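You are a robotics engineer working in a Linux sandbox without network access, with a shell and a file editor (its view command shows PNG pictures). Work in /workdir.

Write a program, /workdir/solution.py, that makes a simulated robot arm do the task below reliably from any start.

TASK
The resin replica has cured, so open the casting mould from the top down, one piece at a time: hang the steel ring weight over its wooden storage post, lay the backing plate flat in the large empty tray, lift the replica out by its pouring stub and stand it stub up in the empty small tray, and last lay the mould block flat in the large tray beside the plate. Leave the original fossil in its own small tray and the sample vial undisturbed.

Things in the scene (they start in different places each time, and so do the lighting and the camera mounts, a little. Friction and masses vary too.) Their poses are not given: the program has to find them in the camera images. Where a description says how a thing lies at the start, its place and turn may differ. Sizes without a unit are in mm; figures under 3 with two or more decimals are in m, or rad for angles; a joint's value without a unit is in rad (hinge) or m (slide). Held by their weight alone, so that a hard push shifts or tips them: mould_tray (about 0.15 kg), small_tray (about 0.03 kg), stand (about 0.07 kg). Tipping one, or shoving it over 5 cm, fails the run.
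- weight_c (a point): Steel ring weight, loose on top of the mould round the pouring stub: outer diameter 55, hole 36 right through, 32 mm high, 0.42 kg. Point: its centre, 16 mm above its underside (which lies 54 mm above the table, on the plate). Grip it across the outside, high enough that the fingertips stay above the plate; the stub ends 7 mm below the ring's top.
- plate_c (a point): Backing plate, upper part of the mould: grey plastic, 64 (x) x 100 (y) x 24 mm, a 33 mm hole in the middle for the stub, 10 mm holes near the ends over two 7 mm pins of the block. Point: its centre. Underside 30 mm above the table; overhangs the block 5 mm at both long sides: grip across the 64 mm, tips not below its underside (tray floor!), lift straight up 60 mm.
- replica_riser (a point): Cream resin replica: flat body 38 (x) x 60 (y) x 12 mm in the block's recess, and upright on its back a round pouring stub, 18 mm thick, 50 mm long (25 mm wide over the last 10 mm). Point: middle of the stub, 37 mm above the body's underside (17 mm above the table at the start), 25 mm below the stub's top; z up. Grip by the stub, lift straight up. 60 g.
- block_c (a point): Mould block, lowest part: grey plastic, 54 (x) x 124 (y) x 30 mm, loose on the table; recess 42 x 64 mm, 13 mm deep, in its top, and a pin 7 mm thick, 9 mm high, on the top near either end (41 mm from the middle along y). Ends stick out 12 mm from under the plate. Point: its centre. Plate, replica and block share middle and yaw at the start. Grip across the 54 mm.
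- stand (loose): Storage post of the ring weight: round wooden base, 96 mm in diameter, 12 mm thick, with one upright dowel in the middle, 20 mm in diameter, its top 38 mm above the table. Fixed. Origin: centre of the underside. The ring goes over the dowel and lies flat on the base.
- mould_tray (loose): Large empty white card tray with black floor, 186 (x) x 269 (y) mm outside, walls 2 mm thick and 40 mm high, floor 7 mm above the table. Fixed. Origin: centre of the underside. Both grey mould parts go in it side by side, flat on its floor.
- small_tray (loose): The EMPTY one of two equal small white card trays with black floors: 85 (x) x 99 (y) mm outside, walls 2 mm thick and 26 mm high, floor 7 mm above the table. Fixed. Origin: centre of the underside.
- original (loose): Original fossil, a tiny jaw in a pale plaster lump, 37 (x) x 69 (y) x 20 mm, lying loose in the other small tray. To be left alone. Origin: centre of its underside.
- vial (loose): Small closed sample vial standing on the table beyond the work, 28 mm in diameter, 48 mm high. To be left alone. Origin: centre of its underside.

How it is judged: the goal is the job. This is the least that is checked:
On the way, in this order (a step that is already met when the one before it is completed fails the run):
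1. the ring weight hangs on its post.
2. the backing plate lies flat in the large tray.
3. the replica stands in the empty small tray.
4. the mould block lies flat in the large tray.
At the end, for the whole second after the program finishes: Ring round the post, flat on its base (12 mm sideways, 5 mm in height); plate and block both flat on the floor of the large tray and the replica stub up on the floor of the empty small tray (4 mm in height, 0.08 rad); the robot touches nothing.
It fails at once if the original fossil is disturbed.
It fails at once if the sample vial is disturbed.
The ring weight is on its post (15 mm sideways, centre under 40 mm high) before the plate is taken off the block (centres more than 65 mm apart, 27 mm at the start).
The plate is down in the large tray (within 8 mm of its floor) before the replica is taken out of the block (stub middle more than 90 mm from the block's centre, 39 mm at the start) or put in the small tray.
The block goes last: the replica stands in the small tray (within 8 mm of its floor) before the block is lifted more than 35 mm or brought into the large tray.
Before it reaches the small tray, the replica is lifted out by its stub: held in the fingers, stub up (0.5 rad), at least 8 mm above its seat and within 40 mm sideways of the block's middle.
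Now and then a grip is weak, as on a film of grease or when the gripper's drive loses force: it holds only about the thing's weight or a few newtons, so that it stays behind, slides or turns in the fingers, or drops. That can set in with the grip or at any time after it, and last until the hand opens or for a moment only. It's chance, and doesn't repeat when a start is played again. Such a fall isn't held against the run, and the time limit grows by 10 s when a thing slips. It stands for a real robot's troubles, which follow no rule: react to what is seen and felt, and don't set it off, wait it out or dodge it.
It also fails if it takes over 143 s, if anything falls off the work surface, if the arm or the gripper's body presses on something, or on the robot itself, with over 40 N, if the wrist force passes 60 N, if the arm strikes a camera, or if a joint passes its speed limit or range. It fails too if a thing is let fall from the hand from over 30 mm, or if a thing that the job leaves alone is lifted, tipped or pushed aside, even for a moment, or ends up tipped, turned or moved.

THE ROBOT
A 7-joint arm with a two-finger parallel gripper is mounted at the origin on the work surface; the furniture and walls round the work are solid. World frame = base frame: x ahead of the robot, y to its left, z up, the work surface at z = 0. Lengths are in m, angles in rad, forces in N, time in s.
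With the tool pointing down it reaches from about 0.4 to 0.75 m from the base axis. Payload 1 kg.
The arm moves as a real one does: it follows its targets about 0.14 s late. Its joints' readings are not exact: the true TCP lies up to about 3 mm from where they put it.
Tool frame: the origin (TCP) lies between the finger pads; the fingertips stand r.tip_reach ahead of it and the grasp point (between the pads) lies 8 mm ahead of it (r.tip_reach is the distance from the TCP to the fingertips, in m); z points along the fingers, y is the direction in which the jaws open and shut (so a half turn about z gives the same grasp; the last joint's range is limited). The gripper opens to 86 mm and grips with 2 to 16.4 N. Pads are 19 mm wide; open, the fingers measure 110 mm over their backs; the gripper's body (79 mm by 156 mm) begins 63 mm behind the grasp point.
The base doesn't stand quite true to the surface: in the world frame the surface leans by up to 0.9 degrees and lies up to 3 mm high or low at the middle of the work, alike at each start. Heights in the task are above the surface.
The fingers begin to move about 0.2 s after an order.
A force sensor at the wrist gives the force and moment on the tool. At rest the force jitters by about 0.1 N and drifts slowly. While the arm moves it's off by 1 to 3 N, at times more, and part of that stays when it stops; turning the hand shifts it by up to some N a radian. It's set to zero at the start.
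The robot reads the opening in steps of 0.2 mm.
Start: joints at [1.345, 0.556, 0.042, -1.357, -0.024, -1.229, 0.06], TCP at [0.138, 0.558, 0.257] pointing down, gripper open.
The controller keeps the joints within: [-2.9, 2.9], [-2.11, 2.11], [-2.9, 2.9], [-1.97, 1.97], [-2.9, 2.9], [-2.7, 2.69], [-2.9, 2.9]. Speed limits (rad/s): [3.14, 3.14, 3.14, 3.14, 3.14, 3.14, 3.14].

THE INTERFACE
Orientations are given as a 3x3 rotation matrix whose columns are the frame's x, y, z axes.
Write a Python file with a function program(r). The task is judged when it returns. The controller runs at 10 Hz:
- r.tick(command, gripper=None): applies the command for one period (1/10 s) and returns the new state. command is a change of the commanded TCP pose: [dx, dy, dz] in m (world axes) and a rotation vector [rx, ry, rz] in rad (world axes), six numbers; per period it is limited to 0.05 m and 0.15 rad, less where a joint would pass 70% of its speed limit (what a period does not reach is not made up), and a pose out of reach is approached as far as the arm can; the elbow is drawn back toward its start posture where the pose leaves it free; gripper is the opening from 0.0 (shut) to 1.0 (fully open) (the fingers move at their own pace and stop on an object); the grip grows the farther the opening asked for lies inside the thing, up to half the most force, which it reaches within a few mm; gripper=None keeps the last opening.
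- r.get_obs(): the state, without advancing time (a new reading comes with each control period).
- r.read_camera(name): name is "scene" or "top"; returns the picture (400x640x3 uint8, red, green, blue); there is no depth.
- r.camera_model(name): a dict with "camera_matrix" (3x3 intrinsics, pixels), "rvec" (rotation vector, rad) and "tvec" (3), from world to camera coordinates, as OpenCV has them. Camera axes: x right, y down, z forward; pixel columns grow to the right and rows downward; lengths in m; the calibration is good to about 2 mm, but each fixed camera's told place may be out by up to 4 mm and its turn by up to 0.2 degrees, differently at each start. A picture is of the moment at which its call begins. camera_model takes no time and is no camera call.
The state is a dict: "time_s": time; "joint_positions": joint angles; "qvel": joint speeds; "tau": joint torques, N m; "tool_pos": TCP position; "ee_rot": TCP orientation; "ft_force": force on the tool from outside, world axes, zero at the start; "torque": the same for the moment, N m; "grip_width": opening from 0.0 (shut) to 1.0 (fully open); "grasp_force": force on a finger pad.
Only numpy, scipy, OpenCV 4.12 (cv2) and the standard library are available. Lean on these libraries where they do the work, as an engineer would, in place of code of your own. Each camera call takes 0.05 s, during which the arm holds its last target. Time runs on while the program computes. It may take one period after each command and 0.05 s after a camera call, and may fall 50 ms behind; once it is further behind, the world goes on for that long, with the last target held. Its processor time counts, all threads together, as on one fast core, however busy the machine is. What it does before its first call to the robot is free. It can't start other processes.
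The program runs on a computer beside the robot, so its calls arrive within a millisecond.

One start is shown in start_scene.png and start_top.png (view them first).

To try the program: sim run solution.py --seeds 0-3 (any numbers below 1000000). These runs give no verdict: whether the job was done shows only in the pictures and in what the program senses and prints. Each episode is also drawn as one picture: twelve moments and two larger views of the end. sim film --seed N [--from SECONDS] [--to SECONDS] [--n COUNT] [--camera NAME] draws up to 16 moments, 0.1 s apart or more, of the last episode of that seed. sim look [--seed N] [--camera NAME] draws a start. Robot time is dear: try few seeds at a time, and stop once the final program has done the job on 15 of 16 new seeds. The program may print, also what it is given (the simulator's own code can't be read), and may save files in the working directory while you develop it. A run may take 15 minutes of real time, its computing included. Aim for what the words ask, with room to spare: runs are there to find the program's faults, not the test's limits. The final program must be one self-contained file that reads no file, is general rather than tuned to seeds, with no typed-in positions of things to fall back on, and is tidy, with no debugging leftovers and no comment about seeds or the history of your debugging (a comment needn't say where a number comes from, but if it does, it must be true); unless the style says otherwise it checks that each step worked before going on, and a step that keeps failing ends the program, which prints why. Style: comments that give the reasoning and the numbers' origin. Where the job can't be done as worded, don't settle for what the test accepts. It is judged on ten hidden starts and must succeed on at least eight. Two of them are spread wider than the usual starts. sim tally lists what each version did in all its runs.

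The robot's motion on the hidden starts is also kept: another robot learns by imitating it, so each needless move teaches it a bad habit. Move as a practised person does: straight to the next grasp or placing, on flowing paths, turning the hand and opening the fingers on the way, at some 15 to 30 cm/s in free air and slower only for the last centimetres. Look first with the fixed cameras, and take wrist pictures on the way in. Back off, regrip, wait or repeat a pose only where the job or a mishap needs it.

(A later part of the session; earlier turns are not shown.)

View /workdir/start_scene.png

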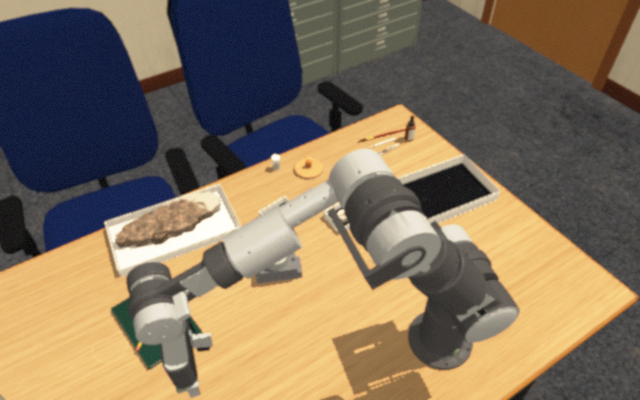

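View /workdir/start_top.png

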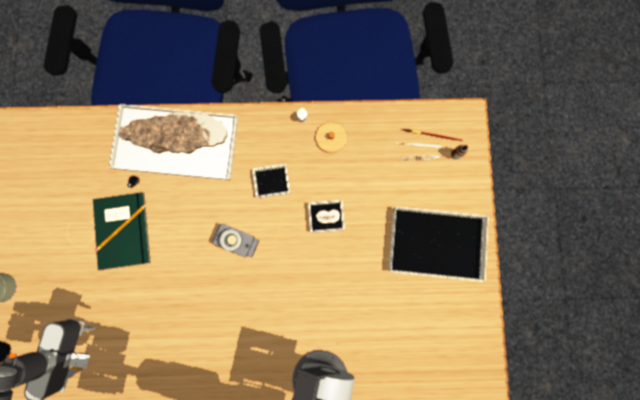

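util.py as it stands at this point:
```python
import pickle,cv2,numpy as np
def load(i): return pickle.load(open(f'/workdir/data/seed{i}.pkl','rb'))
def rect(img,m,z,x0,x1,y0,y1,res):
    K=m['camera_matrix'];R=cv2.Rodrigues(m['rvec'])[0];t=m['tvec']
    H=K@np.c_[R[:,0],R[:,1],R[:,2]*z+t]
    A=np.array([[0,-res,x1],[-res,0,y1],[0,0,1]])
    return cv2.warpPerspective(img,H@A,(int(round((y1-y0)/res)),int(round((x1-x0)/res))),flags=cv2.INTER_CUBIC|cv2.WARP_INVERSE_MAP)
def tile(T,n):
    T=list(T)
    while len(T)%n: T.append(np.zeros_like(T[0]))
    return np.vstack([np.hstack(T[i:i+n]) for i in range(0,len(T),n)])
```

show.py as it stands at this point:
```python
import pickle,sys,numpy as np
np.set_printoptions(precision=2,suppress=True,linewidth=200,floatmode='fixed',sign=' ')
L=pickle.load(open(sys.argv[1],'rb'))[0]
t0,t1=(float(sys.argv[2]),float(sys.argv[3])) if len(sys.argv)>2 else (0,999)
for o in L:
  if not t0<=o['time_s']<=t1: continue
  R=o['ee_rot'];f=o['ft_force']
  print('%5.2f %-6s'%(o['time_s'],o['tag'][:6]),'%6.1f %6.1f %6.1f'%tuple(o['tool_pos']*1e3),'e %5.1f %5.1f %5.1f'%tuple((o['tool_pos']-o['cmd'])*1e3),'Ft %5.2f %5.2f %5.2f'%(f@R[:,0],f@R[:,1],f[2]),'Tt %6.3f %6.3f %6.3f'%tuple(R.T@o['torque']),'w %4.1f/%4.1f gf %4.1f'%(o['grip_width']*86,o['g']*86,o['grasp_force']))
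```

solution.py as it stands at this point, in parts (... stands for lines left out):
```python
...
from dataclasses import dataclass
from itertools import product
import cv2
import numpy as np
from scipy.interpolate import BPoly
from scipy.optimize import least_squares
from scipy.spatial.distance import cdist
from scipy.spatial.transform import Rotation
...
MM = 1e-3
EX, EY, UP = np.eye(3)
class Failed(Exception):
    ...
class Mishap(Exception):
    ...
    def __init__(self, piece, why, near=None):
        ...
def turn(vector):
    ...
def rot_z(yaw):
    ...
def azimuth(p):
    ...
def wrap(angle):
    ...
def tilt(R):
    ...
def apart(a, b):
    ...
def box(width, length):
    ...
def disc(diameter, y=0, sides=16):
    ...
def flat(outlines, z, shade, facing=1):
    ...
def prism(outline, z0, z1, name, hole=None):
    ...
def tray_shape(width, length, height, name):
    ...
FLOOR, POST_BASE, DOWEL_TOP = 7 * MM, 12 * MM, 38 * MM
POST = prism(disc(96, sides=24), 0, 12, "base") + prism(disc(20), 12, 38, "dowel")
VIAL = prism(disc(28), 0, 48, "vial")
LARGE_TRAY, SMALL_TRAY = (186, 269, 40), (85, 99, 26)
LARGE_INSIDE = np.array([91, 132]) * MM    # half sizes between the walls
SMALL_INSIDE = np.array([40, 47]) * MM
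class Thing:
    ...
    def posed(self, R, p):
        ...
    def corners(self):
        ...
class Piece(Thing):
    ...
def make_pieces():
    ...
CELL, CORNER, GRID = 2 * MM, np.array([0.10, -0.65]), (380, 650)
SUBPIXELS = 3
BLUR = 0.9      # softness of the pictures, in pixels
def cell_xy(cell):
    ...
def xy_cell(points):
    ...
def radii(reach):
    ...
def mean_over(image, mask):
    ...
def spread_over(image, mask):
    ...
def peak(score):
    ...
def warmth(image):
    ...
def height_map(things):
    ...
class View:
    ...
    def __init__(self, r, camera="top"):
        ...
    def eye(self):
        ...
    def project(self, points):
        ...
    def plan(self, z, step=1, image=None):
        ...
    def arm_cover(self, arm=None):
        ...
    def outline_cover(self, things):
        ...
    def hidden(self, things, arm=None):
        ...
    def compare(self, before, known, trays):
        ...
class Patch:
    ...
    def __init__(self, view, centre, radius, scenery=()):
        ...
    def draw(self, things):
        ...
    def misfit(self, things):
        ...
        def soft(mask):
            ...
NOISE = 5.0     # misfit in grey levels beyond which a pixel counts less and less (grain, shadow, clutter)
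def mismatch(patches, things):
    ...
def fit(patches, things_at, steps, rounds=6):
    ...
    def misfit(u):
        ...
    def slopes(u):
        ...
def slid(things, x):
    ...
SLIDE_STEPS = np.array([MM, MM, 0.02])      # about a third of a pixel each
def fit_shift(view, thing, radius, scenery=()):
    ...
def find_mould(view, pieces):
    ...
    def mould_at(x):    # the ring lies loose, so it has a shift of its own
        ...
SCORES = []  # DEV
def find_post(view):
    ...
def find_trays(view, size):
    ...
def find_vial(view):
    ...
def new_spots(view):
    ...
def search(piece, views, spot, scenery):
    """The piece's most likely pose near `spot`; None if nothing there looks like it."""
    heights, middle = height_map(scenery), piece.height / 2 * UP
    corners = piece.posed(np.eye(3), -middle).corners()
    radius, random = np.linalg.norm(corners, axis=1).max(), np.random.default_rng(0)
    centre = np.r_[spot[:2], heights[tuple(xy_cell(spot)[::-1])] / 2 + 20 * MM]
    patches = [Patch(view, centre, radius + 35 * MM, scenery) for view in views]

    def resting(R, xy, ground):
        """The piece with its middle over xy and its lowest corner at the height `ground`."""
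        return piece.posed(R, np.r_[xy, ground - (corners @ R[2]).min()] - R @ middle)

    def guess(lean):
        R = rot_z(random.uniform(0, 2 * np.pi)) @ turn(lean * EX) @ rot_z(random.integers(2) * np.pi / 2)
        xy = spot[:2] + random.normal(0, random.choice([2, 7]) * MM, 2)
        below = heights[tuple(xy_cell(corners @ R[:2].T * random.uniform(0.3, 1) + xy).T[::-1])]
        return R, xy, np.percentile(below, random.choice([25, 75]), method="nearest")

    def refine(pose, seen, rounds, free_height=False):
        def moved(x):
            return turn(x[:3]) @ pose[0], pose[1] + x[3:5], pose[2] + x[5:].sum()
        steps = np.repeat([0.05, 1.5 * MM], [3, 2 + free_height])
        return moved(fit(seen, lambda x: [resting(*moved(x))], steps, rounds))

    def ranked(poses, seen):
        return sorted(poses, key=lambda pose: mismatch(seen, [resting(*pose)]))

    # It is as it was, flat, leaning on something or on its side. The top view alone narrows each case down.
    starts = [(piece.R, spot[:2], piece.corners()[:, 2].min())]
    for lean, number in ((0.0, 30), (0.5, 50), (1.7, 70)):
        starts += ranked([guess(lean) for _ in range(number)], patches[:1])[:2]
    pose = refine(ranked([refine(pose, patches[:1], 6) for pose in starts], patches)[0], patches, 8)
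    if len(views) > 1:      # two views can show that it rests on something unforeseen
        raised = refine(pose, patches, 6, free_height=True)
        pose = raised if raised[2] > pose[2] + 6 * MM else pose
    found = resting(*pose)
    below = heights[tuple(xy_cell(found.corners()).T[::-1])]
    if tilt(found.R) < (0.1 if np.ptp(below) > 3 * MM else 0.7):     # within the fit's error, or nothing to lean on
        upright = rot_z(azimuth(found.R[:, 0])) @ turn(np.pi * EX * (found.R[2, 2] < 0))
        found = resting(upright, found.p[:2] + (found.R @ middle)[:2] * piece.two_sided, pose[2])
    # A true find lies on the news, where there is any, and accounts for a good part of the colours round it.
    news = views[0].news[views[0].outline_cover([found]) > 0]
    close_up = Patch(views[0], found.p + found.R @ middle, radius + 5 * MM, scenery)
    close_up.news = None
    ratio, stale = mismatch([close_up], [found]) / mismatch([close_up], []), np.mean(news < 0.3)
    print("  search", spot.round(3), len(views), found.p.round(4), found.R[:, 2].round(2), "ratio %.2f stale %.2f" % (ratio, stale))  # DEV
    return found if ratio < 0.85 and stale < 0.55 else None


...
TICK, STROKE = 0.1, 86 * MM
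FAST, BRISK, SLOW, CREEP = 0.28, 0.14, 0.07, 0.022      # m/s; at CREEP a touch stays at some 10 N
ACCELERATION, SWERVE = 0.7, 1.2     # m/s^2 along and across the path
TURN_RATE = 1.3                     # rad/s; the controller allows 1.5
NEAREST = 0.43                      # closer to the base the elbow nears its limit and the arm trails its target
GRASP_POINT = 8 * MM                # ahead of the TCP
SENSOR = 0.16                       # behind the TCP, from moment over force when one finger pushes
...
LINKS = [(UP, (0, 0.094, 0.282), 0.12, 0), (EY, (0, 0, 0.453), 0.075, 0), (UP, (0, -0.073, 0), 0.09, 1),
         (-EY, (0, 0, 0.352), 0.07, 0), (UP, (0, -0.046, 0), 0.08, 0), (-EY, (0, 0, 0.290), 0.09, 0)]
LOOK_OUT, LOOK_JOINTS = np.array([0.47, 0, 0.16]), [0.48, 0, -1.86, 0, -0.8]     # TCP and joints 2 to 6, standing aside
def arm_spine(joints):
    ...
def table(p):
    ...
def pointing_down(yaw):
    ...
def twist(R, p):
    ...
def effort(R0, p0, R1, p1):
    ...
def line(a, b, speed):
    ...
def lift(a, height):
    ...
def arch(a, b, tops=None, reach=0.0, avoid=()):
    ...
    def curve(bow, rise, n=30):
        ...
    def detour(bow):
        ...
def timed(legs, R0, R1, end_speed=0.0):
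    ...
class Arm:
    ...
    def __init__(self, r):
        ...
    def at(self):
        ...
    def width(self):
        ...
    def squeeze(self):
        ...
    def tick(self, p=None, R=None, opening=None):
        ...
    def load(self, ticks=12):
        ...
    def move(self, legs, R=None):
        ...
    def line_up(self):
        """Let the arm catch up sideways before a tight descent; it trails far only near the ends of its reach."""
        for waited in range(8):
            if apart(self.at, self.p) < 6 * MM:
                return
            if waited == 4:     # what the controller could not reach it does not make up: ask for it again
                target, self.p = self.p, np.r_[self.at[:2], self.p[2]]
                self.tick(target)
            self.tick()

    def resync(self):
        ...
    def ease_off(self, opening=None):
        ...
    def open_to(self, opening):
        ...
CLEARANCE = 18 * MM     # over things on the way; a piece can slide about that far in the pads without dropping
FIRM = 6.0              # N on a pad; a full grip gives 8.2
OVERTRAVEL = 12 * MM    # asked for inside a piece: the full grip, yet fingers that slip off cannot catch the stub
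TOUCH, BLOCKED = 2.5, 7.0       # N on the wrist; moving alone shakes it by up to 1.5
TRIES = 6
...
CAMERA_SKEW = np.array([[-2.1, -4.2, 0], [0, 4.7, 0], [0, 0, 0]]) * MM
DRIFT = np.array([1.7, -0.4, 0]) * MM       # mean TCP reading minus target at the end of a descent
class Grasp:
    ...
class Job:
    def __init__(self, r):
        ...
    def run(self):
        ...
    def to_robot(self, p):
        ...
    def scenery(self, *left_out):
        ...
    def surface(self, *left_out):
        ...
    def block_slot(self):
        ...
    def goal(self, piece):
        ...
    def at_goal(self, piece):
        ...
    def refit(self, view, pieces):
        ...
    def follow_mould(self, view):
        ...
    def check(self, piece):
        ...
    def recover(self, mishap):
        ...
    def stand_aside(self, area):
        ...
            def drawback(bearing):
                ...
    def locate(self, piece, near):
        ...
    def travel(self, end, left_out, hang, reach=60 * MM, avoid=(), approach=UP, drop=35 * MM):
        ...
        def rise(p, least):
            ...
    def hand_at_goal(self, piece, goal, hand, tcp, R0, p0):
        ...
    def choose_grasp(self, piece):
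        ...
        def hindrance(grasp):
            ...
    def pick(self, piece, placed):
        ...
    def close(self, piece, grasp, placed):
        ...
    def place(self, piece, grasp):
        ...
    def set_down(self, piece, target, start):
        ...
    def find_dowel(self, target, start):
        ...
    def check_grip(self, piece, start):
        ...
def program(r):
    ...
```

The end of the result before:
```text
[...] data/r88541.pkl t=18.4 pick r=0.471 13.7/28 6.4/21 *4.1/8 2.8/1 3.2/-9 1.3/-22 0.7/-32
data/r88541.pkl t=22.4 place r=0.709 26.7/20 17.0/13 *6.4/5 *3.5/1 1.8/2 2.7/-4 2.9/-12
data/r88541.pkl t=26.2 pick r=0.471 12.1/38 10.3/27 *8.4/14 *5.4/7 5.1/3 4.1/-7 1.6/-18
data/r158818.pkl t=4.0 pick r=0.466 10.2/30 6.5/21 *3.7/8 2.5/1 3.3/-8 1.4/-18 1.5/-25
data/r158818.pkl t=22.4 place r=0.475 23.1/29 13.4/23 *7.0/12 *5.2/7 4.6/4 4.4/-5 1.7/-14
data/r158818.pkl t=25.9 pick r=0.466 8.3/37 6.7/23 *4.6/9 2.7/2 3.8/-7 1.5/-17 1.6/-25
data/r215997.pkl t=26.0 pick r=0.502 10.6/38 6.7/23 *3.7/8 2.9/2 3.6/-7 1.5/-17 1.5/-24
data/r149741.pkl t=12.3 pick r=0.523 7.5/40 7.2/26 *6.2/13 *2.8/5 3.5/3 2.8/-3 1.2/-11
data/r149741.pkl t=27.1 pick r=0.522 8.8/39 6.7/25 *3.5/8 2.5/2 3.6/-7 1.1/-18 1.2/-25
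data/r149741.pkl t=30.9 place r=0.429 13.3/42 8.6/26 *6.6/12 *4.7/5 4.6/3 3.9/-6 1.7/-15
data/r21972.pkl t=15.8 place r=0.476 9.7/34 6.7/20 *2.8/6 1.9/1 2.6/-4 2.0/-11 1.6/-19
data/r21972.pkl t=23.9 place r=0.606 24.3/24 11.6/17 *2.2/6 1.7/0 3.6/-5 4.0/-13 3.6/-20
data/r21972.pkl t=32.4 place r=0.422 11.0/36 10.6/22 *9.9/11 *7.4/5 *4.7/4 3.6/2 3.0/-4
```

```bash
cd /workdir && cat replay.py && cat ed.py && python3 - <<'E'
exec(open('ed.py').read())
rep('''        for waited in range(8):
            if apart(self.at, self.p) < 6 * MM:
                return
''','''        for waited in range(8):
            if apart(self.at, self.p) < (6 if waited else 12) * MM:     # a lag of 12 mm dies away in time by itself
                return
''',1)
rep('''    news = views[0].news[views[0].outline_cover([found]) > 0]
    close_up = Patch(views[0], found.p + found.R @ middle, radius + 5 * MM, scenery)
    close_up.news = None
''','''    close_up = Patch(views[0], found.p + found.R @ middle, radius + 5 * MM, scenery)
    shown = (close_up.draw([found])[1] != close_up.labels)[1::SUBPIXELS, 1::SUBPIXELS]
    news, close_up.news = close_up.news[shown], None
''',1)
save()
E
grep -h "replay.py" ~/.bash_history 2>/dev/null | tail -3; ls /tmp/bash_jobs.*/ | wc -l
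```

```text
"""Offline: replay a recorded (top, scene) pair through Job.locate."""
from util import *
import solution as S, sys, time
np.set_printoptions(precision=3,suppress=True)
class F:
    tip_reach=.019
    def __init__(s,m): s.m=m; s.cur={}
    def camera_model(s,n): return s.m[n]
    def read_camera(s,n): return s.cur[n][1]
    def get_obs(s): return s.cur['top'][2]
def replay(key,names):
    L,P,m=pickle.load(open(f'data/r{key}.pkl','rb')); f=F(m); f.cur['top']=P[0]; j=S.Job(f); T=[]
    pairs=[(a,b) for a,b in zip(P,P[1:]) if a[0]=='top' and b[0]=='scene' and b[2]['time_s']-a[2]['time_s']<.12]
    for (a,b),n in zip(pairs,names):
        if n=='-': continue
        f.cur={'top':a,'scene':b}; pc=getattr(j,n)
        for q in j.pieces[:j.pieces.index(pc)]:
            if not q.done: t,p=j.goal(q); q.R,q.p,q.done,q.seated=t[0],p,True,False
        t=time.process_time(); ok=j.locate(pc,[o for o in L if o["time_s"]<a[2]["time_s"] and o["tag"] in ("place","set_down","close","myplace","move")  and o["grasp_force"]>1][-1]["tool_pos"]); print(key,n,ok,'goal',j.at_goal(pc),'%.1fs'%(time.process_time()-t))
        try: j.arm.p=a[2]['tool_pos'];j.arm.R=a[2]['ee_rot'];j.choose_grasp(pc)
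        except Exception as e: print('  ',repr(e))
        for c in('top','scene'):
            v=S.View(f,c); u=np.round(v.project(pc.p)).astype(int)
            im=cv2.resize(cv2.getRectSubPix(v.image.astype('u1'),(75,75),tuple(map(float,u)))[...,::-1],None,fx=4,fy=4,interpolation=cv2.INTER_CUBIC)
            for o,_,_ in pc.faces[:2]+pc.faces[-18:-16]: cv2.polylines(im,[np.int32((v.project(x@pc.R.T+pc.p)-u+37.5)*4) for x in o],True,(0,0,255))
            T.append(im)
        pc.done=j.at_goal(pc)
    return T
T=[]
for a in sys.argv[1:]:
    k,*n=a.split(','); T+=replay(k,n)
cv2.imwrite('z.png',tile(T,6))
s=open('solution.py').read()
def rep(a,b,n=1):
    global s
    assert s.count(a)==n,(a,s.count(a)); s=s.replace(a,b)
def between(a,b,new):
    global s
    i=s.index(a); j=s.index(b,i); s=s[:i]+new+s[j:]
def save(): open('solution.py','w').write(s)
1
```

```bash
cd /workdir && cat > names.py <<'E'
import pickle,sys,numpy as np
for k in sys.argv[1:]:
    L,P,m=pickle.load(open(f'data/r{k}.pkl','rb'))
    pairs=[(a,b) for a,b in zip(P,P[1:]) if a[0]=='top' and b[0]=='scene' and b[2]['time_s']-a[2]['time_s']<.12]
    out=[]
    for a,b in pairs:
        G=[o for o in L if o['time_s']<a[2]['time_s'] and o['grasp_force']>6]
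        w=G[-1]['grip_width']*86; seen=any(o['grip_width']*86<30 for o in G)
        out.append('replica' if w<30 else 'plate' if w>60 else 'block' if seen else 'ring')
    print(','.join([k]+out),end=' ')
E
A=$(python3 names.py 1 2 3 4 5 6 7 8 217821); echo $A; OPENBLAS_NUM_THREADS=1 python3 replay.py $A 2>&1 | grep -v refit
```

```text
1,ring,plate,plate,plate,plate 2,ring,plate,block,block,plate 3,ring,replica 4,replica,replica,replica 5,replica,replica 6,ring,plate,replica,replica,block 7,ring,ring,ring,ring,ring,ring,ring 8,ring,plate,replica,block,block 217821,ring
  search [0.464 0.23  0.   ] 2 [0.461 0.227 0.   ] [0. 0. 1.] ratio 0.18 stale 0.01
1 ring True goal False 1.4s
  grasp cost 0.7 hindrance 0 tilt 0.00 width 55
  search [ 0.453 -0.186  0.   ] 2 [ 0.45  -0.193  0.   ] [0. 0. 1.] ratio 0.13 stale 0.02
1 plate True goal False 3.0s
  grasp cost 6.5 hindrance 0 tilt 0.00 width 17
  search [ 0.457 -0.418  0.026] 1 [ 0.455 -0.402  0.056] [ 0.06 -0.94  0.33] ratio 0.99 stale 1.00
1 plate False goal False 1.5s
  grasp cost 1.7 hindrance 0 tilt 0.00 width 64
  search [ 0.457 -0.418  0.026] 1 [ 0.455 -0.402  0.056] [ 0.06 -0.95  0.31] ratio 0.99 stale 1.00
1 plate False goal False 1.5s
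  grasp cost 1.8 hindrance 0 tilt 0.00 width 64
  search [ 0.457 -0.418  0.026] 1 [ 0.455 -0.402  0.056] [ 0.06 -0.94  0.33] ratio 0.99 stale 1.00
1 plate False goal False 1.6s
  grasp cost 1.8 hindrance 0 tilt 0.00 width 64
  search [0.635 0.011 0.   ] 2 [0.634 0.01  0.003] [-0.11 -0.03  0.99] ratio 0.23 stale 0.00
2 ring True goal False 1.4s
  grasp cost 1.2 hindrance 0 tilt 0.11 width 55
  search [0.376 0.272 0.   ] 2 [0.373 0.27  0.007] [0. 0. 1.] ratio 0.05 stale 0.00
2 plate True goal True 2.1s
  grasp cost 1.2 hindrance 0 tilt 0.00 width 64
  search [ 0.477 -0.044  0.   ] 2 [ 0.475 -0.05   0.079] [-0.96  0.04 -0.27] ratio 0.63 stale 0.01
2 block True goal False 3.8s
   Failed('the block has fallen over too far to be turned back')
  search [0.353 0.391 0.   ] 2 [0.355 0.389 0.014] [-0.07  0.22  0.97] ratio 0.07 stale 0.00
2 block True goal False 3.2s
  grasp cost 6.8 hindrance 0 tilt 0.23 width 6
  search [0.423 0.238 0.   ] 2 [0.391 0.246 0.031] [ 0.  0. -1.] ratio 0.06 stale 0.00
2 plate True goal True 3.2s
  grasp cost 1.2 hindrance 0 tilt 0.00 width 64
  search [ 0.601 -0.307  0.   ] 2 [ 0.606 -0.292  0.028] [-0.42 -0.91 -0.04] ratio 0.36 stale 0.03
3 ring True goal False 1.2s
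  grasp cost 6.5 hindrance 0 tilt 0.88 width 55
  search [0.513 0.221 0.017] 2 [0.516 0.22  0.017] [0. 0. 1.] ratio 0.51 stale 0.00
3 replica True goal False 2.6s
  grasp cost 2.8 hindrance 0 tilt 0.00 width 18
  search [ 0.469 -0.078  0.   ] 2 [ 0.443 -0.072  0.017] [0. 0. 1.] ratio 0.77 stale 0.00
4 replica True goal False 3.0s
  grasp cost 2.3 hindrance 0 tilt 0.00 width 18
  search [ 0.461 -0.06   0.   ] 1 [ 0.46 -0.06  0.  ] [0. 0. 1.] ratio 0.67 stale 0.06
4 replica True goal False 1.8s
  grasp cost 1.0 hindrance 0 tilt 0.00 width 18
  search [0.56  0.079 0.   ] 2 [0.558 0.078 0.   ] [0. 0. 1.] ratio 0.48 stale 0.00
4 replica True goal True 2.1s
  grasp cost 0.5 hindrance 0 tilt 0.00 width 18
  search [ 0.479 -0.219  0.   ] 2 [ 0.458 -0.239  0.032] [ 0.55  0.83 -0.11] ratio 0.67 stale 0.39
5 replica True goal False 2.8s
  grasp cost 9.7 hindrance 0 tilt 0.73 width 18
  search [ 0.477 -0.22   0.   ] 2 [ 0.458 -0.241  0.034] [ 0.54  0.83 -0.16] ratio 0.69 stale 0.31
5 replica True goal False 2.7s
   Failed('the replica lies where the hand cannot take it')
  search [0.432 0.042 0.   ] 2 [0.429 0.04  0.   ] [0. 0. 1.] ratio 0.37 stale 0.01
6 ring True goal False 2.4s
  grasp cost 0.8 hindrance 0 tilt 0.00 width 55
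  search [0.434 0.238 0.   ] 2 [0.427 0.233 0.007] [0. 0. 1.] ratio 0.04 stale 0.01
6 plate True goal False 2.7s
  grasp cost 0.9 hindrance 0 tilt 0.00 width 64
  search [ 0.477 -0.046  0.   ] 2 [ 0.465 -0.03   0.007] [0. 0. 1.] ratio 0.21 stale 0.00
6 replica True goal True 3.1s
  grasp cost 0.4 hindrance 0 tilt 0.00 width 18
  search [ 0.468 -0.037  0.   ] 2 [ 0.465 -0.031  0.007] [0. 0. 1.] ratio 0.33 stale 0.00
6 replica True goal True 2.5s
  grasp cost 1.0 hindrance 0 tilt 0.00 width 18
  search [0.438 0.238 0.   ] 2 [0.414 0.241 0.019] [ 0.18 -0.01  0.98] ratio 0.43 stale 0.03
6 block True goal False 4.8s
  grasp cost 6.0 hindrance 0 tilt 0.18 width 6
  search [ 0.499 -0.261  0.054] 2 [ 0.501 -0.259  0.054] [0. 0. 1.] ratio 0.41 stale 0.00
7 ring True goal False 1.6s
  grasp cost 0.7 hindrance 0 tilt 0.00 width 55
  search [ 0.501 -0.259  0.054] 1 [ 0.502 -0.259  0.054] [0. 0. 1.] ratio 0.41 stale 0.00
7 ring True goal False 1.3s
  grasp cost 0.3 hindrance 0 tilt 0.00 width 55
  search [ 0.502 -0.259  0.054] 2 [ 0.501 -0.259  0.054] [0. 0. 1.] ratio 0.44 stale 0.00
7 ring True goal False 1.6s
  grasp cost 0.9 hindrance 0 tilt 0.00 width 55
  search [ 0.501 -0.259  0.054] 1 [ 0.501 -0.259  0.054] [0. 0. 1.] ratio 0.36 stale 0.00
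7 ring True goal False 1.1s
  grasp cost 0.3 hindrance 0 tilt 0.00 width 55
  search [ 0.501 -0.259  0.054] 1 [ 0.501 -0.259  0.054] [0. 0. 1.] ratio 0.37 stale 0.00
7 ring True goal False 0.9s
  grasp cost 0.3 hindrance 0 tilt 0.00 width 55
  search [ 0.501 -0.259  0.054] 2 [ 0.501 -0.259  0.054] [0. 0. 1.] ratio 0.39 stale 0.00
7 ring True goal False 1.3s
  grasp cost 0.9 hindrance 0 tilt 0.00 width 55
  search [ 0.501 -0.259  0.054] 1 [ 0.501 -0.259  0.054] [0. 0. 1.] ratio 0.39 stale 0.00
7 ring True goal False 1.0s
  grasp cost 0.3 hindrance 0 tilt 0.00 width 55
  search [ 0.716 -0.118  0.   ] 2 [ 0.708 -0.118  0.012] [0. 0. 1.] ratio 0.27 stale 0.00
8 ring True goal True 1.7s
  grasp cost 0.4 hindrance 0 tilt 0.00 width 55
  search [ 0.458 -0.257  0.   ] 1 [ 0.454 -0.263  0.007] [0. 0. 1.] ratio 0.05 stale 0.03
8 plate True goal True 2.4s
  grasp cost 6.3 hindrance 0 tilt 0.00 width 17
  search [0.571 0.202 0.   ] 2 [0.576 0.177 0.034] [-0.46  0.87 -0.15] ratio 0.68 stale 0.25
8 replica True goal False 2.1s
  grasp cost 7.6 hindrance 0 tilt 0.93 width 18
  search [0.57  0.201 0.   ] 2 [0.578 0.188 0.069] [-0.97 -0.17 -0.18] ratio 0.89 stale 0.28
8 block False goal False 2.3s
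  search [0.503 0.024 0.   ] 2 [0.475 0.022 0.   ] [0. 0. 1.] ratio 0.50 stale 0.04
8 block True goal False 3.9s
  grasp cost 1.5 hindrance 0 tilt 0.00 width 54
  search [0.461 0.409 0.054] 2 [0.463 0.412 0.054] [0. 0. 1.] ratio 0.43 stale 0.00
217821 ring True goal False 1.7s
  grasp cost 0.4 hindrance 0 tilt 0.00 width 55
```

```bash
cd /workdir && sed -i 's/ratio < 0.85 and stale < 0.55/ratio < 0.8 and stale < 0.55/' solution.py && cat inj.py inj.json && echo '{"pieces":["plate","block"],"frac":[0.3,0.9]}' > inj.json && sim run inj.py --seeds 28-29 2>&1 | tail -80
```

```text
exec(open('/workdir/dev.py').read().replace('def program','def _p'))
import json
def program(r):
    key=int(abs(r.camera_model('top')['tvec'][0])*1e7)
    rng=np.random.default_rng(key); cfg=json.load(open('/workdir/inj.json'))
    todo={n:rng.uniform(*cfg['frac']) for n in cfg['pieces']}; st={'left':0}
    def hook(R,g):
        f=sys._getframe(3)
        if st['left']>0: st['left']-=1; return st['g']
        if f.f_code.co_name=='place' and f.f_locals['piece'].name in todo:
            L=f.f_locals; n=L['piece'].name
            if 'start' in L and S.apart(L['arm'].at,L['start'])>todo[n]*S.apart(L['start'],L['target']):
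                del todo[n]; st.update(left=0,g=(L['arm'].width+0.012)/0.086); print('INJECT',n,L['arm'].at.round(3)); st['left']=1; return st['g']
        return g
    _p(r,hook)
{"pieces":["ring","plate","replica","block"],"frac":[0.0,0.9]}
seed 28: ran (49.88 s, 3.12 s of it while the program computed)
  peaks (forces smoothed over 0.04 s; joint_speed as a share of its limit): {'wrist_N': 17.84, 'joint_speed': 0.51}
  printed:
      close ring width 56.0 squeeze 8.2 5.3
      error 5.7 offset [-3.1 -3.9  0. ]
      touch ring high -0.3 F 4.0 track 0.3 -0.1
      refit plate+replica+block 0.0 0.0 0.00 0.18 at 0.438 -0.403 off -3.1 -3.9 mould 0.438 -0.403
      refit ring -1.1 -2.7 -0.06 0.37 at 0.644 -0.093 off -3.1 -3.9 mould 0.438 -0.403
      close plate width 64.4 squeeze 8.2 2.3
      error 3.8 offset [-0.5 -6.   0. ]
    INJECT plate [0.379 0.302 0.11 ]
    17.2 s: the plate has slipped from the fingers
      refit ring -0.3 -0.0 -0.00 0.34 at 0.643 -0.096 off -0.5 -6.0 mould 0.438 -0.403
      search [0.354 0.378 0.   ] 2 [0.3508 0.3741 0.0072] [0. 0. 1.] ratio 0.09 stale 0.03
      refit replica+block -1.0 1.2 -0.01 0.16 at 0.438 -0.403 off -0.5 -6.0 mould 0.438 -0.403
      close replica width 17.9 squeeze 8.2 None
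      touch replica high -1.4 F 7.4 track -0.3 0.8
      refit block -0.0 0.0 0.00 0.09 at 0.437 -0.402 off -0.5 -6.0 mould 0.438 -0.403
      close block width 54.4 squeeze 8.2 None
    INJECT block [ 0.464 -0.111  0.125]
    35.4 s: the block has slipped from the fingers
      refit ring 0.0 0.0 0.00 0.32 at 0.643 -0.096 off -0.5 -6.0 mould 0.438 -0.403
      refit plate -0.2 -1.9 -0.01 0.09 at 0.351 0.374 off -0.5 -6.0 mould 0.438 -0.403
      refit replica -2.5 1.5 -0.05 0.34 at 0.497 -0.017 off -0.5 -6.0 mould 0.438 -0.403
      search [ 0.365 -0.064  0.   ] 1 [ 0.3633 -0.0624  0.    ] [0. 0. 1.] ratio 0.15 stale 0.01
      grasp cost 6.9 hindrance 0 tilt 0.00 width 54
      close block width 60.4 squeeze 8.2 None
      touch block high -0.4 F 9.5 track -0.3 0.4
    The mould is open and every piece is in its place.
    key 1065
seed 29: ran (53.55 s, 3.3 s of it while the program computed)
  peaks (forces smoothed over 0.04 s; joint_speed as a share of its limit): {'wrist_N': 7.43, 'joint_speed': 0.22}
  printed:
      close ring width 56.0 squeeze 8.2 5.3
      error 5.8 offset [-0.2 -5.1  0. ]
      touch ring high -0.2 F 4.5 track 0.4 -0.3
      refit plate+replica+block 0.0 0.1 0.00 0.11 at 0.349 -0.382 off -0.2 -5.1 mould 0.349 -0.382
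      refit ring -2.4 -3.6 -0.03 0.29 at 0.606 -0.108 off -0.2 -5.1 mould 0.349 -0.382
      close plate width 64.4 squeeze 8.2 None
      error -0.9 offset [ 0.6 -5.1  0. ]
    INJECT plate [ 0.499 -0.202  0.138]
    15.5 s: the plate has slipped from the fingers
      refit ring 0.0 0.0 0.00 0.55 at 0.604 -0.112 off 0.6 -5.1 mould 0.349 -0.382
      search [ 0.516 -0.106  0.   ] 2 [ 0.5163 -0.107   0.0055] [-0.11 -0.04  0.99] ratio 0.12 stale 0.01
      grasp cost 1.5 hindrance 0 tilt 0.12 width 64
      close plate width 65.0 squeeze 8.1 None
      touch plate high 1.7 F 8.5 track -0.5 0.1
      refit replica+block 0.0 0.0 0.00 0.17 at 0.349 -0.382 off 0.6 -5.1 mould 0.349 -0.382
      refit plate -8.3 -4.4 -0.02 0.10 at 0.419 0.257 off 0.6 -5.1 mould 0.349 -0.382
      close replica width 17.9 squeeze 8.2 None
      touch replica high -0.9 F 3.3 track -0.1 0.3
      refit block 0.0 0.0 0.00 0.10 at 0.349 -0.382 off 0.6 -5.1 mould 0.349 -0.382
      refit replica -6.4 -1.4 0.01 0.36 at 0.664 0.099 off 0.6 -5.1 mould 0.349 -0.382
      close block width 54.2 squeeze 8.2 None
    INJECT block [ 0.519 -0.213  0.091]
    40.6 s: the block has slipped from the fingers
      refit ring -0.6 -0.2 -0.01 0.69 at 0.604 -0.112 off 0.6 -5.1 mould 0.349 -0.382
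      refit plate 2.6 -0.1 -0.01 0.10 at 0.411 0.252 off 0.6 -5.1 mould 0.349 -0.382
      refit replica -0.6 0.6 -0.01 0.34 at 0.658 0.097 off 0.6 -5.1 mould 0.349 -0.382
      search [ 0.535 -0.125  0.   ] 2 [ 0.5347 -0.1228  0.0047] [-0.13 -0.12  0.98] ratio 0.12 stale 0.03
      grasp cost 1.3 hindrance 1 tilt 0.18 width 54
      close block width 55.3 squeeze 8.1 None
      touch block high -0.6 F 6.1 track 0.1 0.6
    The mould is open and every piece is in its place.
    key 64933
seed 28 drawn, picture: /workdir/pics/film_105_28.png
seed 29 drawn, picture: /workdir/pics/film_105_29.png
2 run
```

View /workdir/pics/film_105_28.png

View /workdir/pics/film_105_29.png

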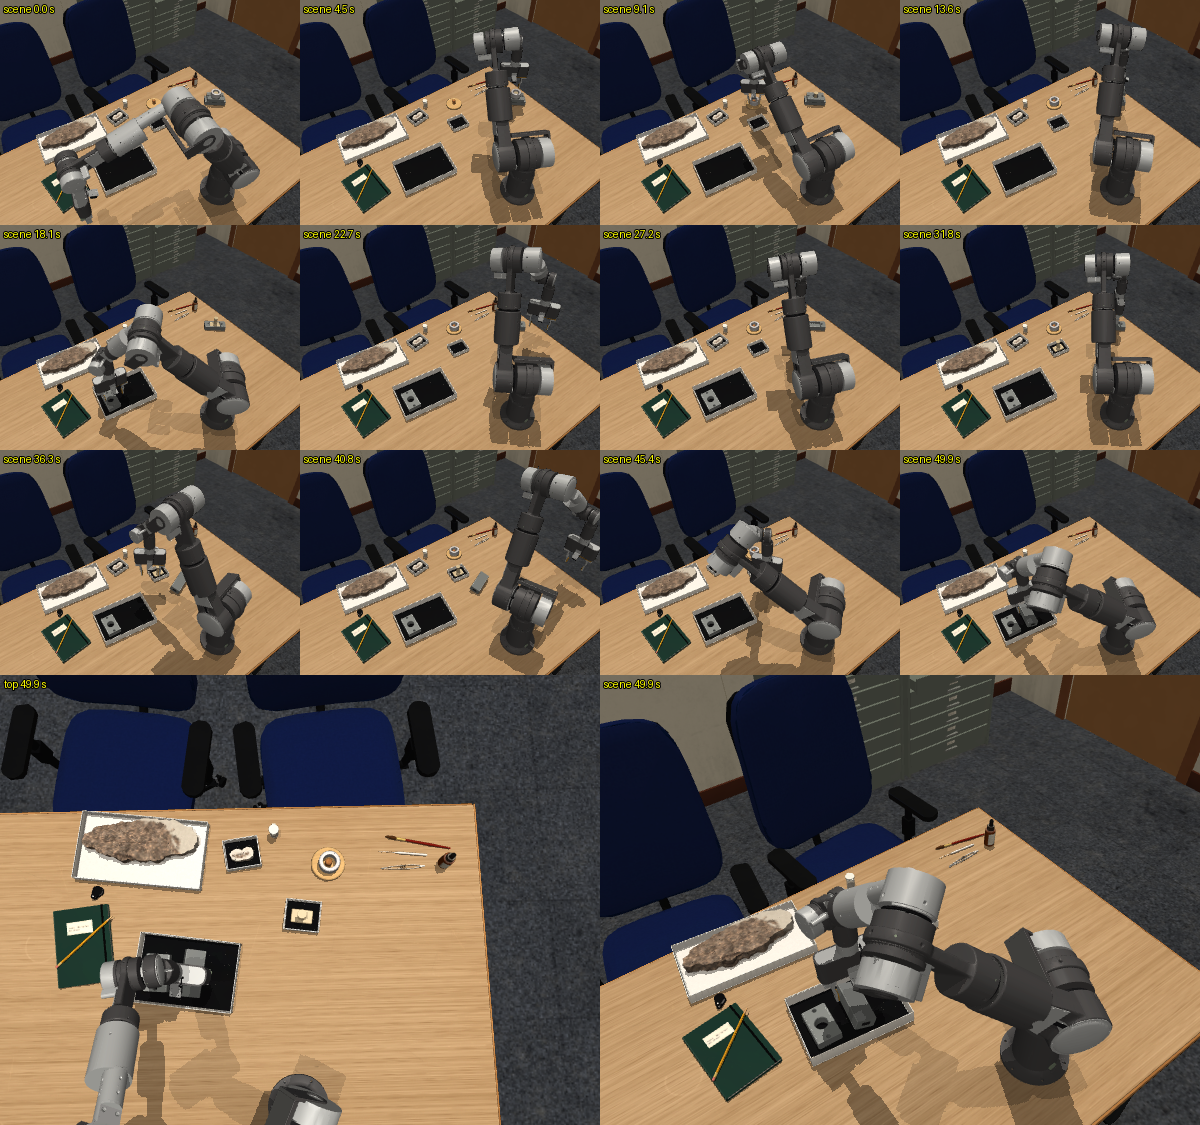

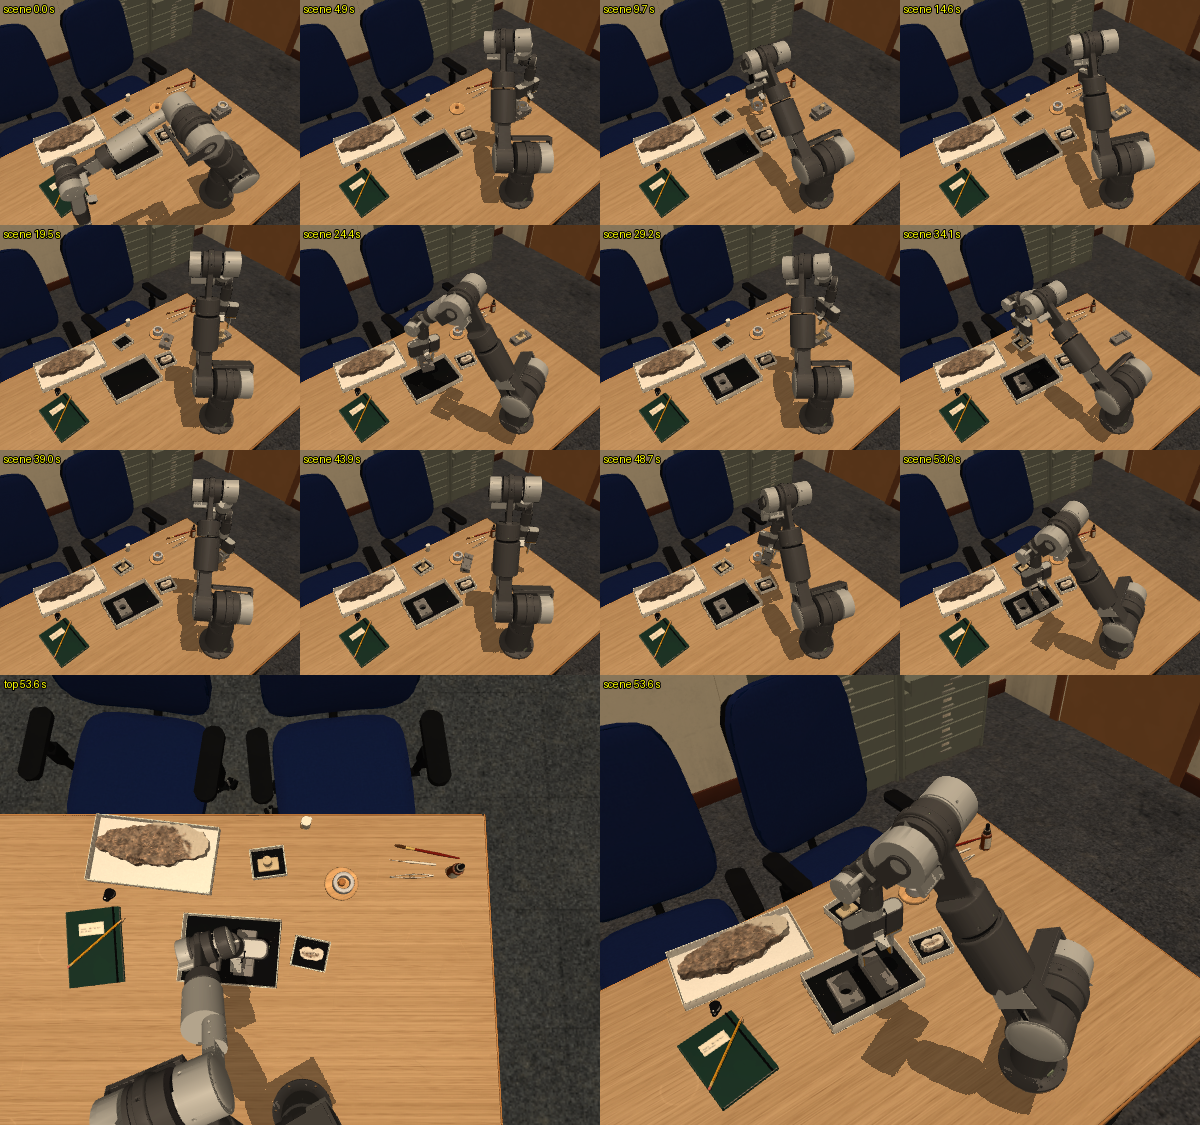

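```bash
cd /workdir && cat > q.py <<'E'
from util import *
L,P,m=pickle.load(open('data/r1065.pkl','rb'))
print([(p[0],round(p[2]['time_s'],1)) for p in P])
import solution as S
T=[]
for n,im,o in P:
    if 36<o['time_s']<45:
        M=m[n]; u=cv2.projectPoints(np.array([[.3633,-.0624,.015]]),np.array(M['rvec'],float),np.array(M['tvec'],float),np.array(M['camera_matrix']),None)[0].ravel()
        T.append(cv2.resize(cv2.getRectSubPix(im,(75,75),tuple(map(float,u)))[...,::-1],None,fx=5,fy=5,interpolation=cv2.INTER_CUBIC))
cv2.imwrite('z.png',np.hstack(T))
E
python3 q.py; sim film --seed 28 --from 35 --to 49.8 --n 16 --camera scene; python3 show.py data/r1065.pkl 43 50
```

View /workdir/z.png

```text
[('top', 0.1), ('top', 9.2), ('top', 12.3), ('scene', 18.2), ('top', 22.0), ('scene', 22.0), ('top', 29.2), ('top', 32.5), ('scene', 36.0), ('top', 39.0), ('scene', 39.0), ('top', 47.5), ('top', 48.6)]
picture: /workdir/pics/part_1_28.png
43.08 pick    364.8  -63.3   61.9 e   3.4   3.5   7.5 Ft -0.29  0.25 -0.03 Tt -0.008  0.030  0.016 w 82.1/82.0 gf  0.0
43.17 pick    364.9  -62.3   55.0 e   3.4   4.4   7.4 Ft -0.32  0.93  0.21 Tt -0.001  0.035  0.012 w 82.1/82.0 gf  0.0
43.27 pick    364.9  -61.6   48.1 e   3.4   5.2   7.3 Ft -0.41  0.31  0.31 Tt -0.005  0.024  0.016 w 82.1/82.0 gf  0.0
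43.38 pick    364.9  -60.6   41.1 e   3.5   6.2   7.2 Ft -0.60  0.47 -0.13 Tt -0.004  0.028  0.021 w 82.1/82.0 gf  0.0
43.48 pick    365.0  -60.7   34.3 e   3.5   6.0   7.2 Ft  0.01  0.94 -0.01 Tt  0.007  0.004  0.019 w 82.1/82.0 gf  0.0
43.58 pick    364.2  -62.4   28.2 e   2.7   4.4   4.4 Ft -0.38 -0.12 -0.27 Tt -0.009  0.025  0.006 w 82.1/82.0 gf  0.0
43.67 close   363.2  -64.6   24.5 e   1.8   2.2   0.7 Ft -0.57  0.66  0.19 Tt -0.013  0.043  0.016 w 82.1/78.0 gf  0.0
43.77 close   363.0  -65.6   23.7 e   1.6   1.1  -0.1 Ft -1.05  0.65 -0.17 Tt -0.005  0.028  0.021 w 82.1/74.0 gf  0.0
43.88 close   363.1  -66.3   23.9 e   1.6   0.4   0.1 Ft -0.76  0.16  0.16 Tt -0.010  0.026  0.014 w 78.5/70.0 gf  0.0
43.98 close   363.0  -66.6   24.0 e   1.5   0.1   0.2 Ft -0.63  0.38  0.10 Tt -0.016  0.034  0.010 w 74.5/66.0 gf  0.0
44.08 close   362.8  -66.8   24.0 e   1.4  -0.1   0.2 Ft -0.47  0.39  0.27 Tt -0.018  0.029  0.008 w 70.6/62.0 gf  0.0
44.17 close   362.8  -66.9   24.0 e   1.3  -0.2   0.2 Ft -0.29  0.36  0.24 Tt -0.013  0.024  0.015 w 66.6/58.0 gf  0.0
44.27 close   362.7  -67.0   24.0 e   1.2  -0.2   0.2 Ft -0.71  0.37  0.22 Tt -0.012  0.024  0.016 w 62.6/54.0 gf  0.0
44.38 close   362.8  -67.0   24.0 e   1.3  -0.2   0.2 Ft -0.96  0.43 -0.23 Tt -0.020  0.029  0.013 w 60.4/50.0 gf  8.2
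44.48 place   362.7  -67.0   24.0 e  -0.1  -0.0  -2.9 Ft -1.24 -0.18 -0.89 Tt  0.057 -0.010  0.009 w 60.4/42.0 gf  8.2
44.58 place   361.5  -68.3   25.4 e  -3.4  -0.9  -9.7 Ft -0.58 -0.42 -2.49 Tt  0.060  0.010  0.013 w 60.4/42.0 gf  8.2
44.67 place   359.8  -70.0   30.6 e  -4.9  -2.7 -17.3 Ft -0.41  0.36 -3.04 Tt -0.038  0.027  0.016 w 60.4/42.0 gf  8.2
44.77 place   362.7  -69.3   42.8 e  -0.1  -2.3 -18.8 Ft  0.12  0.09 -1.60 Tt  0.032  0.033  0.009 w 60.4/42.0 gf  8.2
44.88 place   362.8  -68.5   57.0 e   1.1  -2.1 -17.7 Ft  0.21  0.70 -1.60 Tt  0.003  0.012  0.008 w 60.4/42.0 gf  8.2
44.98 place   362.4  -67.1   70.8 e  -2.1  -8.9 -14.4 Ft -0.58  1.61 -1.44 Tt -0.045  0.051  0.015 w 60.4/42.0 gf  8.2
45.08 place   364.8  -60.8   82.2 e  -3.9 -21.1 -10.0 Ft  1.14  1.20 -1.17 Tt -0.040  0.097  0.023 w 60.4/42.0 gf  8.2
45.17 place   368.5  -45.3   90.3 e  -3.6 -31.2  -6.9 Ft -0.43  0.86 -0.56 Tt -0.035  0.069  0.018 w 60.4/42.0 gf  8.2
45.27 place   372.1  -22.0   95.8 e  -2.1 -35.0  -4.7 Ft -0.00 -0.05 -1.91 Tt  0.003  0.049  0.016 w 60.4/42.0 gf  8.2
45.38 place   374.6    4.8   99.6 e  -0.7 -35.6  -3.4 Ft -0.71  0.76 -1.79 Tt  0.004  0.030  0.018 w 60.4/42.0 gf  8.2
45.48 place   376.0   31.0  103.1 e   0.6 -36.8  -1.8 Ft -0.69  1.14 -1.35 Tt  0.017  0.003  0.009 w 60.4/42.0 gf  8.2
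45.58 place   376.9   56.1  106.6 e   2.2 -39.1   0.2 Ft -0.38  1.32 -0.63 Tt -0.026  0.062  0.018 w 60.4/42.0 gf  8.2
45.67 place   376.6   83.4  108.3 e   3.3 -39.2   0.7 Ft -0.13  0.65 -2.12 Tt  0.013  0.013  0.014 w 60.4/42.0 gf  8.2
45.77 place   375.4  110.9  109.5 e   4.5 -39.1   1.2 Ft -0.15  0.71 -0.52 Tt  0.008  0.027  0.019 w 60.4/42.0 gf  8.2
45.88 place   373.6  138.1  110.4 e   5.7 -39.2   1.7 Ft -0.44  0.64 -1.25 Tt  0.004  0.019  0.018 w 60.4/42.0 gf  8.2
45.98 place   370.9  165.4  110.8 e   7.0 -39.0   2.5 Ft  0.08  0.28 -1.23 Tt  0.004  0.022  0.016 w 60.4/42.0 gf  8.2
46.08 place   367.5  192.8  111.3 e   8.8 -38.5   4.5 Ft -1.86  0.40 -1.65 Tt  0.001  0.014  0.011 w 60.4/42.0 gf  8.2
46.17 place   363.1  220.3  111.4 e  10.5 -35.0   7.9 Ft -0.59  0.51 -2.01 Tt  0.006  0.015 -0.004 w 60.4/42.0 gf  8.2
46.27 place   357.0  245.5  109.6 e  10.1 -25.7  12.7 Ft -1.26  0.05 -1.34 Tt  0.053  0.032  0.015 w 60.4/42.0 gf  8.2
46.38 place   350.8  264.2  103.3 e   6.7 -12.5  17.2 Ft -0.59 -0.14 -1.07 Tt  0.073 -0.012  0.013 w 60.4/42.0 gf  8.2
46.48 place   347.1  273.8   91.9 e   3.0  -2.9  19.6 Ft -1.79  0.79 -2.18 Tt  0.003 -0.097  0.010 w 60.4/42.0 gf  8.2
46.58 place   347.8  278.6   79.3 e   3.8   1.9  18.0 Ft  0.15 -1.32 -1.56 Tt  0.085  0.051  0.009 w 60.4/42.0 gf  8.2
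46.67 place   345.8  277.1   66.2 e   1.8   0.4  11.8 Ft -1.15  0.13 -2.22 Tt -0.027  0.006  0.010 w 60.4/42.0 gf  8.2
46.77 place   346.1  276.3   57.5 e   2.0  -0.4  10.0 Ft  0.25  0.71 -1.63 Tt -0.005  0.008  0.008 w 60.4/42.0 gf  8.2
46.88 place   346.0  276.5   50.1 e   2.0  -0.3   9.5 Ft -0.75  0.75 -1.43 Tt -0.002  0.015  0.021 w 60.4/42.0 gf  8.2
46.98 place   345.8  276.3   43.2 e   1.8  -0.4   7.7 Ft -0.40  0.35 -1.25 Tt -0.010  0.015  0.015 w 60.4/42.0 gf  8.2
47.08 set_do  345.5  276.2   37.5 e   1.4  -0.5   4.3 Ft -1.10  0.69 -1.57 Tt  0.006  0.031  0.025 w 60.4/42.0 gf  8.2
47.17 set_do  345.4  276.2   34.3 e   1.4  -0.5   3.3 Ft -0.69  0.34 -1.23 Tt -0.022  0.014  0.011 w 60.4/42.0 gf  8.2
47.27 set_do  345.5  276.6   32.0 e   1.5  -0.1   3.2 Ft -0.69  0.36 -1.32 Tt  0.003  0.022  0.026 w 60.4/42.0 gf  8.2
47.38 set_do  345.5  276.7   31.0 e   1.4   0.0   4.4 Ft -2.41  0.45  8.14 Tt -0.171 -0.300  0.028 w 60.4/42.0 gf  8.2
47.48 ease_o  345.8  277.2   30.0 e   1.8   0.4  -2.6 Ft -1.87  0.11  8.69 Tt  0.153 -0.289 -0.043 w 60.2/78.4 gf  7.4
47.62 open_t  345.8  275.7   29.2 e   1.8  -1.0  -3.4 Ft -0.82  0.32  0.22 Tt -0.024 -0.022  0.017 w 63.9/78.4 gf  0.0
47.73 open_t  345.6  274.5   29.8 e   1.5  -2.2  -2.8 Ft -0.46 -0.10  0.05 Tt -0.030  0.033  0.002 w 75.9/78.4 gf  0.0
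47.83 move    344.8  276.1   31.0 e  -0.1  -1.3  -4.2 Ft -0.85  0.28 -0.32 Tt  0.013 -0.014  0.006 w 78.1/78.4 gf  0.0
47.92 move    344.8  275.6   33.7 e  -2.0  -3.3  -8.6 Ft -0.28 -0.02 -0.03 Tt  0.004  0.047  0.009 w 78.3/78.4 gf  0.0
48.02 move    343.2  276.3   38.1 e  -3.5  -2.5 -15.2 Ft -0.40 -0.24 -1.25 Tt -0.000 -0.031  0.004 w 78.3/78.4 gf  0.0
48.12 move    345.7  277.1   48.8 e   0.1  -0.9 -17.1 Ft -0.70 -0.36  0.46 Tt -0.001  0.032  0.011 w 78.3/78.4 gf  0.0
48.23 move    346.3  276.8   62.0 e   2.0  -0.1 -16.5 Ft -0.20  0.64  0.15 Tt  0.005  0.019  0.012 w 78.3/78.4 gf  0.0
48.33 move    345.3  276.5   75.0 e   1.3  -0.3 -16.0 Ft -1.08  0.13 -0.19 Tt -0.020  0.017  0.012 w 78.3/78.4 gf  0.0
48.42 move    345.1  276.5   87.6 e   1.0  -0.3 -12.1 Ft -0.59  0.52 -0.06 Tt -0.000  0.011  0.025 w 78.3/78.4 gf  0.0
48.52 move    345.2  276.7   97.1 e   1.2  -0.0  -5.5 Ft -0.35  0.69  0.77 Tt -0.006  0.021  0.020 w 78.3/78.4 gf  0.0
```

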